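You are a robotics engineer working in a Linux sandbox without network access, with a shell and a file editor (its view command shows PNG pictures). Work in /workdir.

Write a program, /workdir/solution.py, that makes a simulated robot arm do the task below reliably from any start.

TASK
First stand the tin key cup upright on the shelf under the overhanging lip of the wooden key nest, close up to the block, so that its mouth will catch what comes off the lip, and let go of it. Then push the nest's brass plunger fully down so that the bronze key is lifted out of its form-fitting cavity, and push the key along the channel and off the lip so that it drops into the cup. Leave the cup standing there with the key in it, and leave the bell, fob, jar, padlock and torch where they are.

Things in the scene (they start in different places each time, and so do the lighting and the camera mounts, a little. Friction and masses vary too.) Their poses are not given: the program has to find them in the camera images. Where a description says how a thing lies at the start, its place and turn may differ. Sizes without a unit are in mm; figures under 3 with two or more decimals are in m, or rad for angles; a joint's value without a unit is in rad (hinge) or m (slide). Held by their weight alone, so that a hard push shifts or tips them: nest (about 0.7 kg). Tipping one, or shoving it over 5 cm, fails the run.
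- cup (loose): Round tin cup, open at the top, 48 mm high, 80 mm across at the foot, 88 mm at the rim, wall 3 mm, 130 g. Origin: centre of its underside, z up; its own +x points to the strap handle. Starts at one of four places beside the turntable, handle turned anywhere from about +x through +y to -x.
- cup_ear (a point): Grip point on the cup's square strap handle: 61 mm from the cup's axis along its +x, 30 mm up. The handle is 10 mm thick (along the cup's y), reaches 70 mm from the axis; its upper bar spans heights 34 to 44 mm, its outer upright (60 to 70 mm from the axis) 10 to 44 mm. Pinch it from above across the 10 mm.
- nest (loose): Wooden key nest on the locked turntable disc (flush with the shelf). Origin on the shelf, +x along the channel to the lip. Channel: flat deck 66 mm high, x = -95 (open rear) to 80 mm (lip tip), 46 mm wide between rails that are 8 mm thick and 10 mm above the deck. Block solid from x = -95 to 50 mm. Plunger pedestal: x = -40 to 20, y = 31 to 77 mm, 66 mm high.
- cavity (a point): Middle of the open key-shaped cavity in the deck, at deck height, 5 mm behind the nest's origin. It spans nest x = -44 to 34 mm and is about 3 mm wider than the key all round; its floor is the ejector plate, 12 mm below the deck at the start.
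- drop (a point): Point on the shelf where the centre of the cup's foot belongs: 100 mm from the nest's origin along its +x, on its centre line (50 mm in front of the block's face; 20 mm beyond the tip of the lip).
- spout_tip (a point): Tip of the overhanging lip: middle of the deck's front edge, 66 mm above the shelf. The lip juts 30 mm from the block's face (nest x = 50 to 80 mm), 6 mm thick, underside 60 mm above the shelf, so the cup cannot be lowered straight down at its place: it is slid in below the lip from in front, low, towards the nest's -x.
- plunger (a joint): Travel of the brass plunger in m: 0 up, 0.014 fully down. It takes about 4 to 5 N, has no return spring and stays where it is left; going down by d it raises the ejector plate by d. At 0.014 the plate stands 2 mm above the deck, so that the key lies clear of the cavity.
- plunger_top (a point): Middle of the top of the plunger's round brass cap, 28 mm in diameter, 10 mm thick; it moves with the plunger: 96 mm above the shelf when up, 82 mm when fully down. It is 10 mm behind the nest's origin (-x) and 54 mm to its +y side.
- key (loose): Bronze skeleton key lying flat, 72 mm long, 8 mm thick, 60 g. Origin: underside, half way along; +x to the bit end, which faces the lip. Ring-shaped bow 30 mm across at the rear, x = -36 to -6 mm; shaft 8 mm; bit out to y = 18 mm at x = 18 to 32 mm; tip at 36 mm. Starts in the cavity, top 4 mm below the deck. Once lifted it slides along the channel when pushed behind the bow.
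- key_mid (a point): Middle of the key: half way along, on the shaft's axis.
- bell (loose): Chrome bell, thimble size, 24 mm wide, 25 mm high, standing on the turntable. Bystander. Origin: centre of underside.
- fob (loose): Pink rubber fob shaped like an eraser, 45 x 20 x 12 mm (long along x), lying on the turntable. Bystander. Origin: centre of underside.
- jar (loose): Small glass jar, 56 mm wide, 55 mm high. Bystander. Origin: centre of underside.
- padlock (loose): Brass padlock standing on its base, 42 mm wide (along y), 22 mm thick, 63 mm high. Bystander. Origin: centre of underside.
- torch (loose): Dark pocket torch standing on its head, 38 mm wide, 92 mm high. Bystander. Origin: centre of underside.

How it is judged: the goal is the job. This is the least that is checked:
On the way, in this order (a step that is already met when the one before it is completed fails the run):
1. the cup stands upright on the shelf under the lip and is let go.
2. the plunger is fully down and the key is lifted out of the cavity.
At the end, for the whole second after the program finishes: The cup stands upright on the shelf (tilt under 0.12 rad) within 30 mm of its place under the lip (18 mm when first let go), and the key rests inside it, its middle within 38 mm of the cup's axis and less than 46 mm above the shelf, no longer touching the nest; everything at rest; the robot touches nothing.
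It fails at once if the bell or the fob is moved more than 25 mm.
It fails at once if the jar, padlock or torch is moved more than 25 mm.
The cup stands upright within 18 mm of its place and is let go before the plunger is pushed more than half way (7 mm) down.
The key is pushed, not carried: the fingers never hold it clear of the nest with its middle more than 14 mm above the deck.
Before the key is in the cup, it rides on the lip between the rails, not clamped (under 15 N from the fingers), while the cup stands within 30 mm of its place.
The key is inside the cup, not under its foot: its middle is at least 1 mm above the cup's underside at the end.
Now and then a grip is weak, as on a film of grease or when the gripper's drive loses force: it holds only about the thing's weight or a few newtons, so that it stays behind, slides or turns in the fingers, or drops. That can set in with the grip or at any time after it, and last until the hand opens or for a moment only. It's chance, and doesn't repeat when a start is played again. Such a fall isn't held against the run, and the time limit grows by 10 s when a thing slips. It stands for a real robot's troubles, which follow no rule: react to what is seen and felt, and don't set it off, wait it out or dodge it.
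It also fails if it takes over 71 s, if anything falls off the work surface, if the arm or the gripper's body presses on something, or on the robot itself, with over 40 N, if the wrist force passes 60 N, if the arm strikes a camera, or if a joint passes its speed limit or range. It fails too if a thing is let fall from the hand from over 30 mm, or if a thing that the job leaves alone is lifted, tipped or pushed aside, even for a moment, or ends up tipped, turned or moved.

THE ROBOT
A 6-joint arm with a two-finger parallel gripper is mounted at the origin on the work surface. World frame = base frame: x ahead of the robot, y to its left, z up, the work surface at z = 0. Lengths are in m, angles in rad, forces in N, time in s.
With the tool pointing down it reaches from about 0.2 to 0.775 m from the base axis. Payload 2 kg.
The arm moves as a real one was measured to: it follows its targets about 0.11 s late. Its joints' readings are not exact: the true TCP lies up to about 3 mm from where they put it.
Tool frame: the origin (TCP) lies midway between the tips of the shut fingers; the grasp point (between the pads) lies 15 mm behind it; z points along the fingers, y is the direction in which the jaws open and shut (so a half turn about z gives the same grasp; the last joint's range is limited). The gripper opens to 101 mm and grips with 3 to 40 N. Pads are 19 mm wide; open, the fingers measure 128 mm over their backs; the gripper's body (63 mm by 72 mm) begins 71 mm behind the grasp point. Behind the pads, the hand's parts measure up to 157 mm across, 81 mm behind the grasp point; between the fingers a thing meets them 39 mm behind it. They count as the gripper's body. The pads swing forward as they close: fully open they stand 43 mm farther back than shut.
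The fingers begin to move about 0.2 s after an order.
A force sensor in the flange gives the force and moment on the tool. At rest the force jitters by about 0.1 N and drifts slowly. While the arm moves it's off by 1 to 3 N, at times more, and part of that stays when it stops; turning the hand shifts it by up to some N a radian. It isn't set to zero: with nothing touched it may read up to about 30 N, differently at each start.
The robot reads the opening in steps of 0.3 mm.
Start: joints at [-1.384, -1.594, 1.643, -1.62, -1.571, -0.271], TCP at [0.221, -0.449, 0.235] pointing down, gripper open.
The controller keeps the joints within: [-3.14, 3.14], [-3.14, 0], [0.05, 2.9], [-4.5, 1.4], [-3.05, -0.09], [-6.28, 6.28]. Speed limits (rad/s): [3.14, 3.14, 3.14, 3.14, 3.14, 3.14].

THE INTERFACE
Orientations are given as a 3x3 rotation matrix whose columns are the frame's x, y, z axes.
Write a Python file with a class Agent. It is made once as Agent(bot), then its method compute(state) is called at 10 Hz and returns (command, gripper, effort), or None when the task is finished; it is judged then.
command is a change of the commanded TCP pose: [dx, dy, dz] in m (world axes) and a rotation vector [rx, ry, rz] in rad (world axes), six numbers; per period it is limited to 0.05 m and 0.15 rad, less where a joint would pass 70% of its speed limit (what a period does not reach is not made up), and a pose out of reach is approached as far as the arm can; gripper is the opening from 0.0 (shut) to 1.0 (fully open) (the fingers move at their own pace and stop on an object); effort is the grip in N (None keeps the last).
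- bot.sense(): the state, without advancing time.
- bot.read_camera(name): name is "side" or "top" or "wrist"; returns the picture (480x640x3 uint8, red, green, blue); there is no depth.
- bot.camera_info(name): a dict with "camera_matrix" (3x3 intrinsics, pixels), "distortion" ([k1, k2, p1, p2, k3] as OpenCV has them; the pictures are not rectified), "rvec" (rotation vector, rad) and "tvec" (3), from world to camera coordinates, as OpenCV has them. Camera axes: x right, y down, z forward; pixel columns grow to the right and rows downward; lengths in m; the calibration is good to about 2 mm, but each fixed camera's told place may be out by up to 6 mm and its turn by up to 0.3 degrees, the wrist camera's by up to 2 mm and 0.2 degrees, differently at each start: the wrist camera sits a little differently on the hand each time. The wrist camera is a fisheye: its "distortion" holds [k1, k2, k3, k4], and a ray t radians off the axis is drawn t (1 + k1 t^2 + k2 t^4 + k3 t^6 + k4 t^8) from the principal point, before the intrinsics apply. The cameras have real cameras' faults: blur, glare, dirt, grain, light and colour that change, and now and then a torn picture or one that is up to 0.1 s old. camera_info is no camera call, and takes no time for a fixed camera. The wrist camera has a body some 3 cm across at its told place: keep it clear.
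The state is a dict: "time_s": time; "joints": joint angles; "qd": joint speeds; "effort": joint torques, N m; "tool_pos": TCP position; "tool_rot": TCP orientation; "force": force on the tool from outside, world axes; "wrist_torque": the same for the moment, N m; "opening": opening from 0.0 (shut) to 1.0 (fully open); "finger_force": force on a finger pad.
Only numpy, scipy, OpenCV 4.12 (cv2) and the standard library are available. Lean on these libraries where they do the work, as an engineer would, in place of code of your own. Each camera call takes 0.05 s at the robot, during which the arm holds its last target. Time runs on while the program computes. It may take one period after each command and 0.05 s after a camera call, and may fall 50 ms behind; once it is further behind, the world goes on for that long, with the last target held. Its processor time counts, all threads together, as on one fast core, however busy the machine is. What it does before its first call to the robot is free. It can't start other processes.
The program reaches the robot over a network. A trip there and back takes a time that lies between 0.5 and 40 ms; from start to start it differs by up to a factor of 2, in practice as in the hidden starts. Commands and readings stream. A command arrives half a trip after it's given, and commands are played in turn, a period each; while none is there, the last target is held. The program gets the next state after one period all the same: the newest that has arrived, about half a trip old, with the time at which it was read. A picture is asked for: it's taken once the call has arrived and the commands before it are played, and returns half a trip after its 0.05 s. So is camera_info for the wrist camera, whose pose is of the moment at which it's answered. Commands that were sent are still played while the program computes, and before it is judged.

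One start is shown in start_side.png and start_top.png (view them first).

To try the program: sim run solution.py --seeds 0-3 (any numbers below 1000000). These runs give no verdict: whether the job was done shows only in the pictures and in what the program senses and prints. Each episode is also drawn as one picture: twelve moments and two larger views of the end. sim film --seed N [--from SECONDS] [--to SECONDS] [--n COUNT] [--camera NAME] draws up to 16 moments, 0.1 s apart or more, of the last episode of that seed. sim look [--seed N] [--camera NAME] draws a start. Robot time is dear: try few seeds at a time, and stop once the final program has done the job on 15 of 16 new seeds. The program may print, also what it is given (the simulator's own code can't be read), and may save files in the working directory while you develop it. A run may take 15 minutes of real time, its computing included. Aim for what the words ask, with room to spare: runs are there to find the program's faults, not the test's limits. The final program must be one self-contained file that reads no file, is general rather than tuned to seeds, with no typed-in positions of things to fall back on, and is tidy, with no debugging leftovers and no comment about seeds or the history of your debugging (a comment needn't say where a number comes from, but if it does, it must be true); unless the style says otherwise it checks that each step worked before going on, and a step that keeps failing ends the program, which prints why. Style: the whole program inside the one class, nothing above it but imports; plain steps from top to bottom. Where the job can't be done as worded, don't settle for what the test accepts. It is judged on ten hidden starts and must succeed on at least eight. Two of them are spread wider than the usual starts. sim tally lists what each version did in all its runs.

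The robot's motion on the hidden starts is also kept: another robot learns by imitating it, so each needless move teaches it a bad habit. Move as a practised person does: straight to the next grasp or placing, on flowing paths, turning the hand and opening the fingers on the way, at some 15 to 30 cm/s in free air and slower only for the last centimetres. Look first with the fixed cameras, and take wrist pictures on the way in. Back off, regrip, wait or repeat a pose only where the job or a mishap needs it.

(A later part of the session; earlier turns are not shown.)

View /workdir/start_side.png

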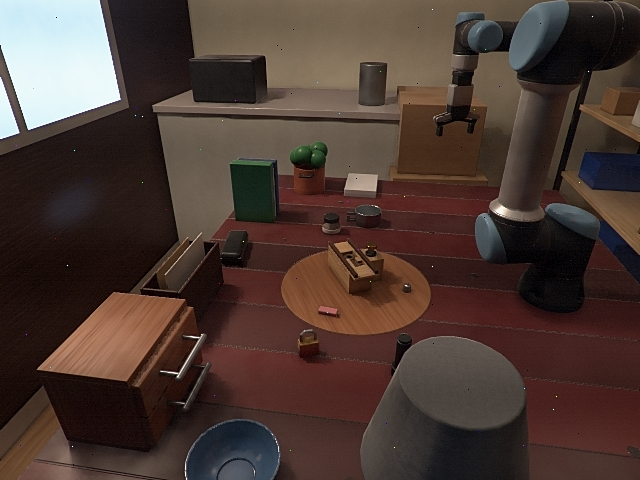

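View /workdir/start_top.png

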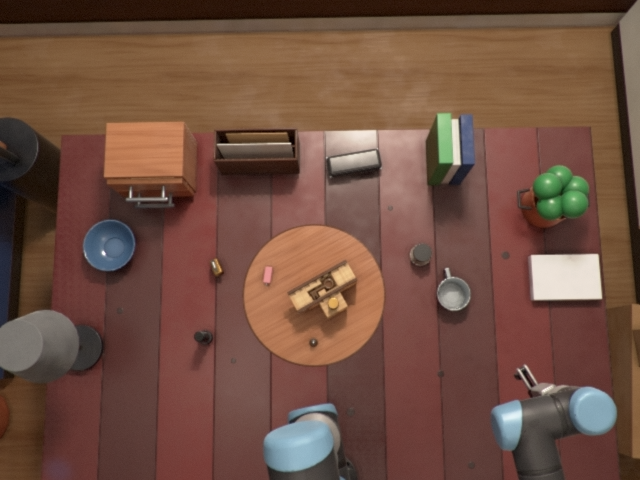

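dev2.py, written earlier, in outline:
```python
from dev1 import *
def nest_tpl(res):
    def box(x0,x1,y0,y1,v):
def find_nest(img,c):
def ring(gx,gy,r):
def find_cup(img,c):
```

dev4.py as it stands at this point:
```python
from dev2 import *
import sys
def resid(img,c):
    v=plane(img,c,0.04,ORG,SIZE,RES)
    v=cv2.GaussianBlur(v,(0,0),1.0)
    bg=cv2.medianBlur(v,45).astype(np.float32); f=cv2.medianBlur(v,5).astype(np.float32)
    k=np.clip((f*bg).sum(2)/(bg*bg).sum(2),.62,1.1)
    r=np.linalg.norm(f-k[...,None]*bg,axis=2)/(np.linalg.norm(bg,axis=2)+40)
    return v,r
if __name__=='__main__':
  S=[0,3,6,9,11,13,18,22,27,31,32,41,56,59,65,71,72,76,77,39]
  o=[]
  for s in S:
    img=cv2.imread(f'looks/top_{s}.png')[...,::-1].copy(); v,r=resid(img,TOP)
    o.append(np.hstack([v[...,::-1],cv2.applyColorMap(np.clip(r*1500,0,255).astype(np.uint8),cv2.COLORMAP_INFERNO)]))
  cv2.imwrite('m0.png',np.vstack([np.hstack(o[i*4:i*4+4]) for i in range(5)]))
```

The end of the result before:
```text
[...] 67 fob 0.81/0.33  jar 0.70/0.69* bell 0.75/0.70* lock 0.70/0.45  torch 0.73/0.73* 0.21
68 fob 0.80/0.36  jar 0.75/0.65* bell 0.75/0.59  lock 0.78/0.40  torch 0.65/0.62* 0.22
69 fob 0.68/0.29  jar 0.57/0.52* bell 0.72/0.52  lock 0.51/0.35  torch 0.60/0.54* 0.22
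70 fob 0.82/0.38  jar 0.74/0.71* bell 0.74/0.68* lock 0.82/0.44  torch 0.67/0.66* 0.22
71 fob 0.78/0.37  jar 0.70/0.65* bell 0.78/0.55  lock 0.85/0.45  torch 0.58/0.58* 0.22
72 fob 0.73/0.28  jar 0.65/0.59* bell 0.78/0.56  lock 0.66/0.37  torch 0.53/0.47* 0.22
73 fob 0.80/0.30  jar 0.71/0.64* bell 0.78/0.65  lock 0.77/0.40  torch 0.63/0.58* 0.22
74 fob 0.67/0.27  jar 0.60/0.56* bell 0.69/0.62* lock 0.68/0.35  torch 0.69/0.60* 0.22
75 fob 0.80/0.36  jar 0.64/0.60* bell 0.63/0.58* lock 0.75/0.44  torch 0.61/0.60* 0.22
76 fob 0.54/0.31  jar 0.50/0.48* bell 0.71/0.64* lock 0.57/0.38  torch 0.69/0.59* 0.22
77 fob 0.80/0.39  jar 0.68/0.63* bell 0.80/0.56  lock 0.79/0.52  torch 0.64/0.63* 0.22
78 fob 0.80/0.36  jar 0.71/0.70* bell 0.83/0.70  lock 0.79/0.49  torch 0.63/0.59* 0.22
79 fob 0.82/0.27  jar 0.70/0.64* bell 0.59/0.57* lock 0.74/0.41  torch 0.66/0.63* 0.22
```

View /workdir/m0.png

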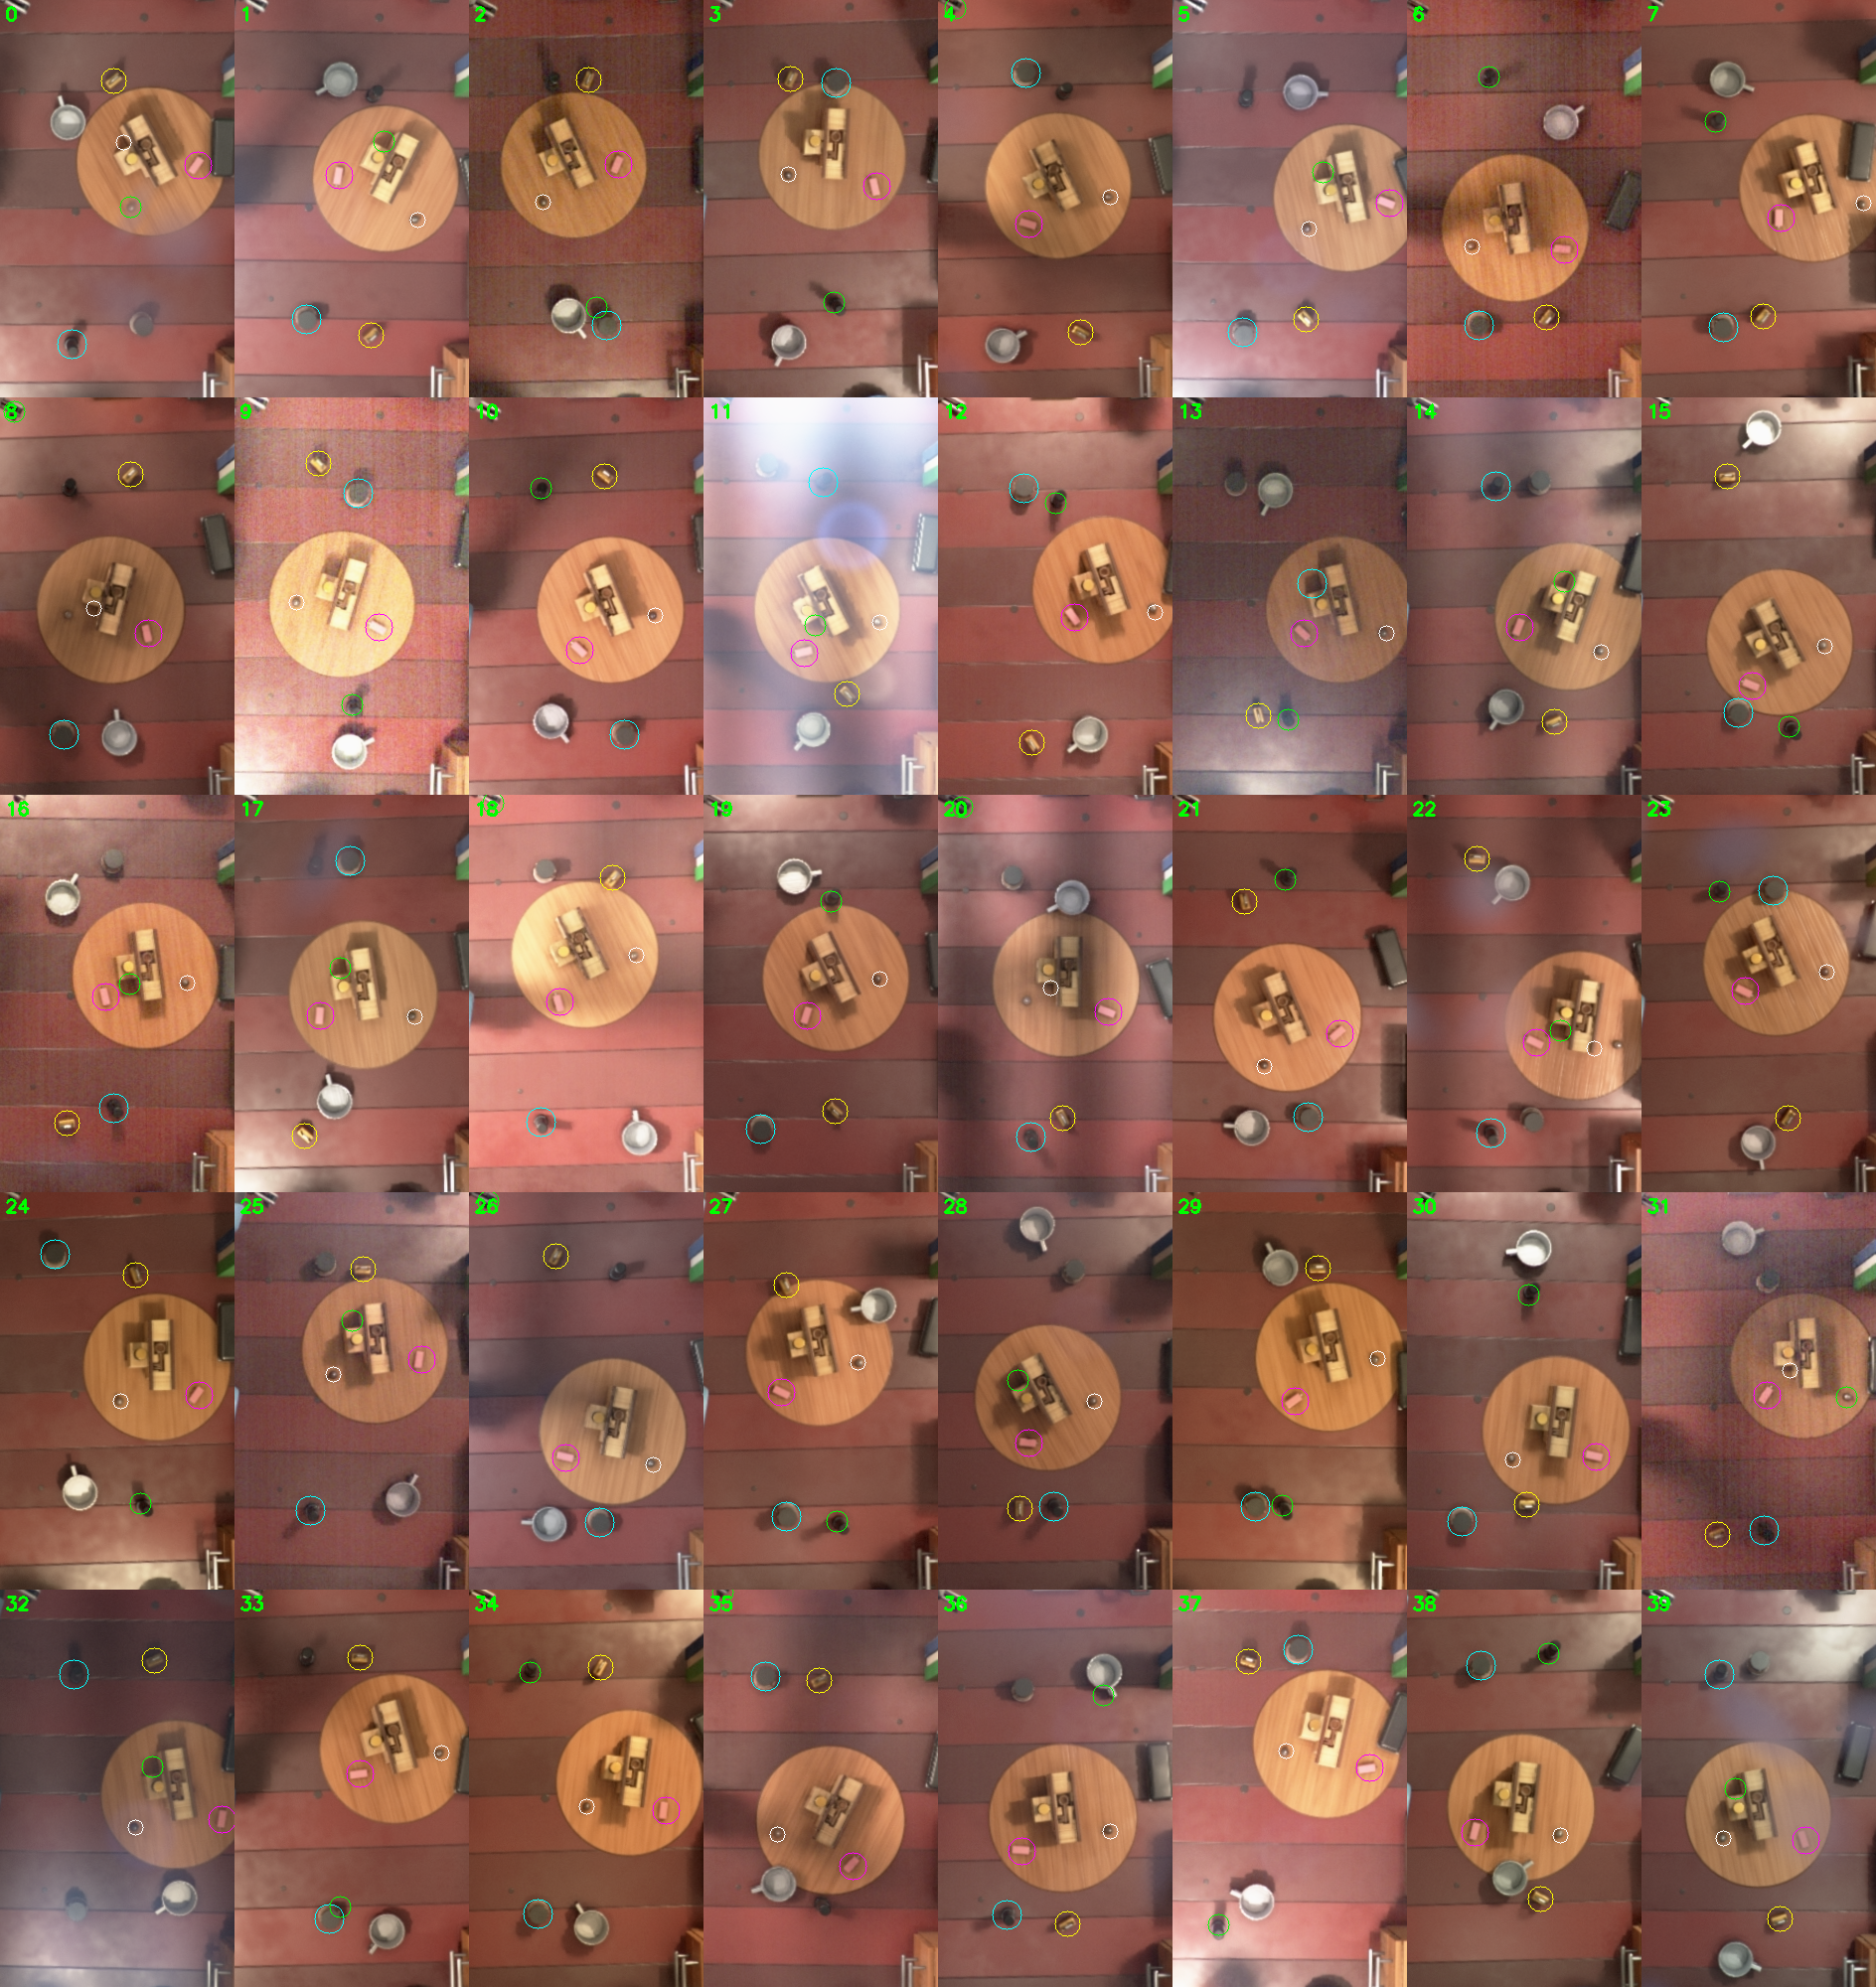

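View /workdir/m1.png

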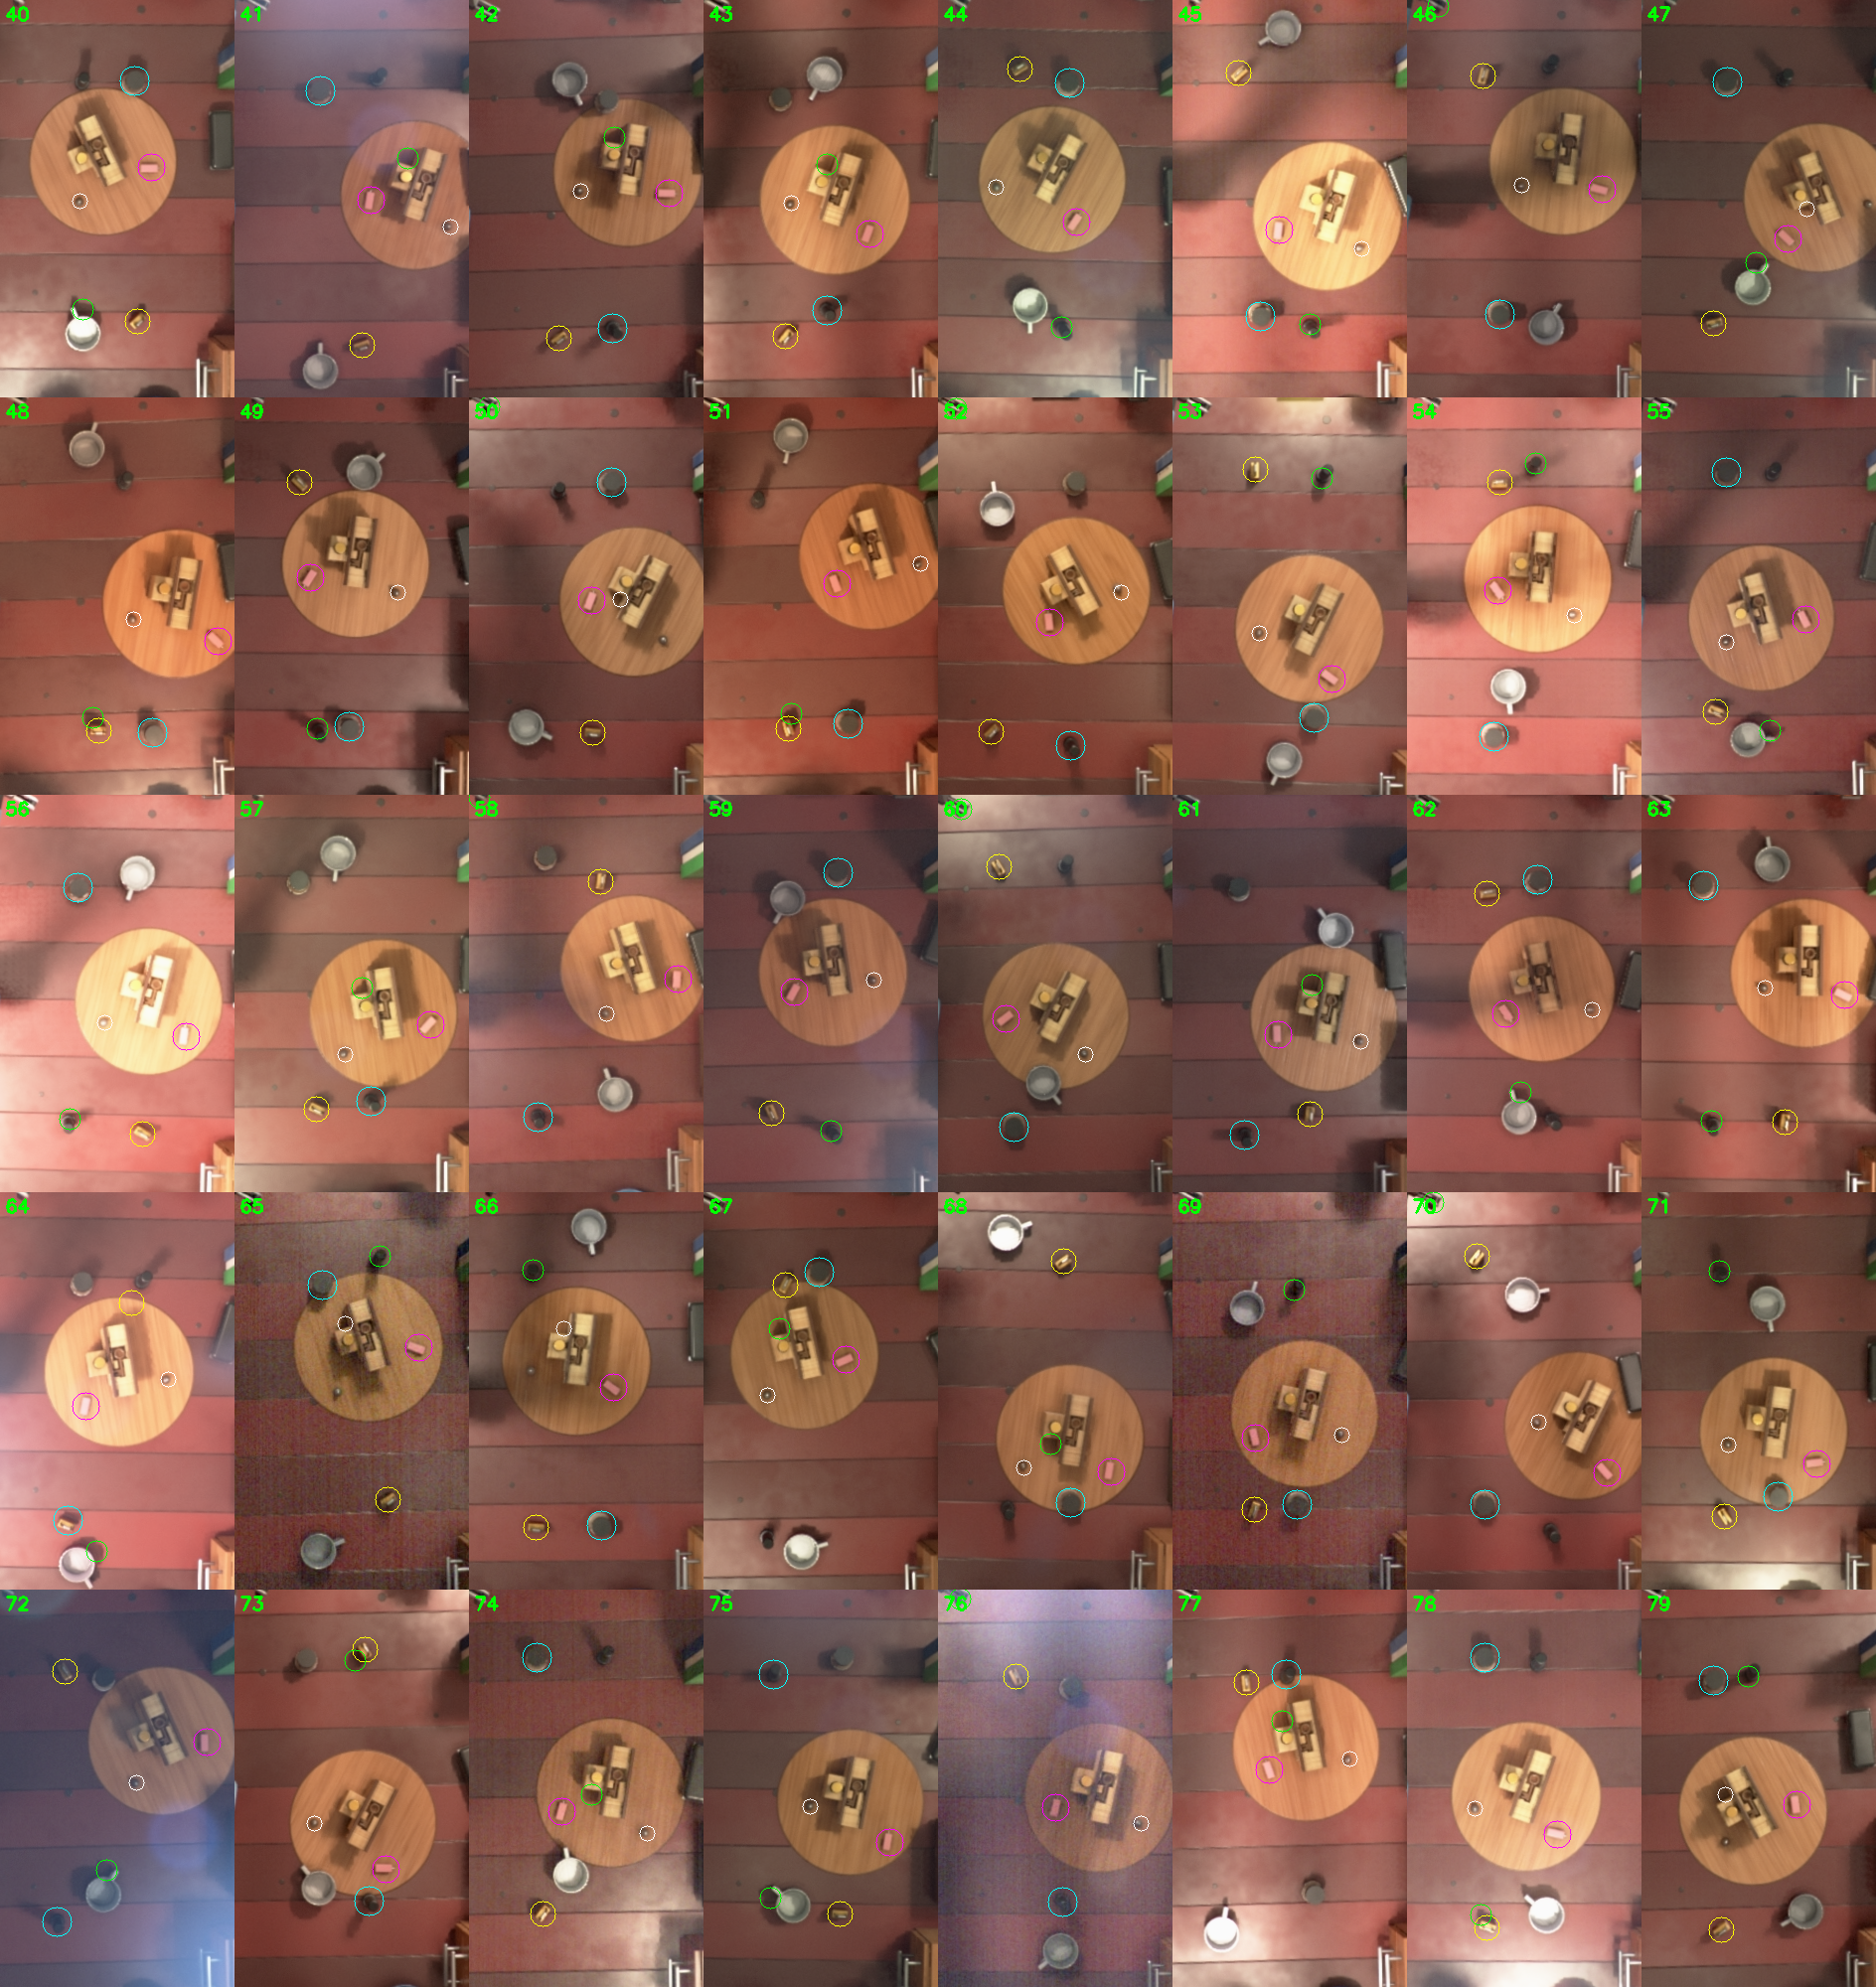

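```bash
cd /workdir; cat > dev4.py <<'E'
from dev2 import *
S=[0,3,6,9,11,13,18,22,27,31,32,41,56,59,65,71,72,76,77,39]
o=[]
for s in S:
    img=cv2.imread(f'looks/top_{s}.png')[...,::-1].copy(); v=plane(img,TOP,.04,ORG,SIZE,RES)
    f=np.log(cv2.GaussianBlur(v.astype(np.float32),(0,0),1.2)+10); r=f[...,0]-f[...,1]; r-=np.median(r)
    o.append(np.hstack([v[...,::-1],cv2.cvtColor(np.clip(r*400+160,0,255).astype(np.uint8),cv2.COLOR_GRAY2BGR)])[:390])
cv2.imwrite('m0.png',np.vstack([np.hstack(o[i*4:i*4+4]) for i in range(5)]))
E
python3 dev4.py
```

View /workdir/m0.png

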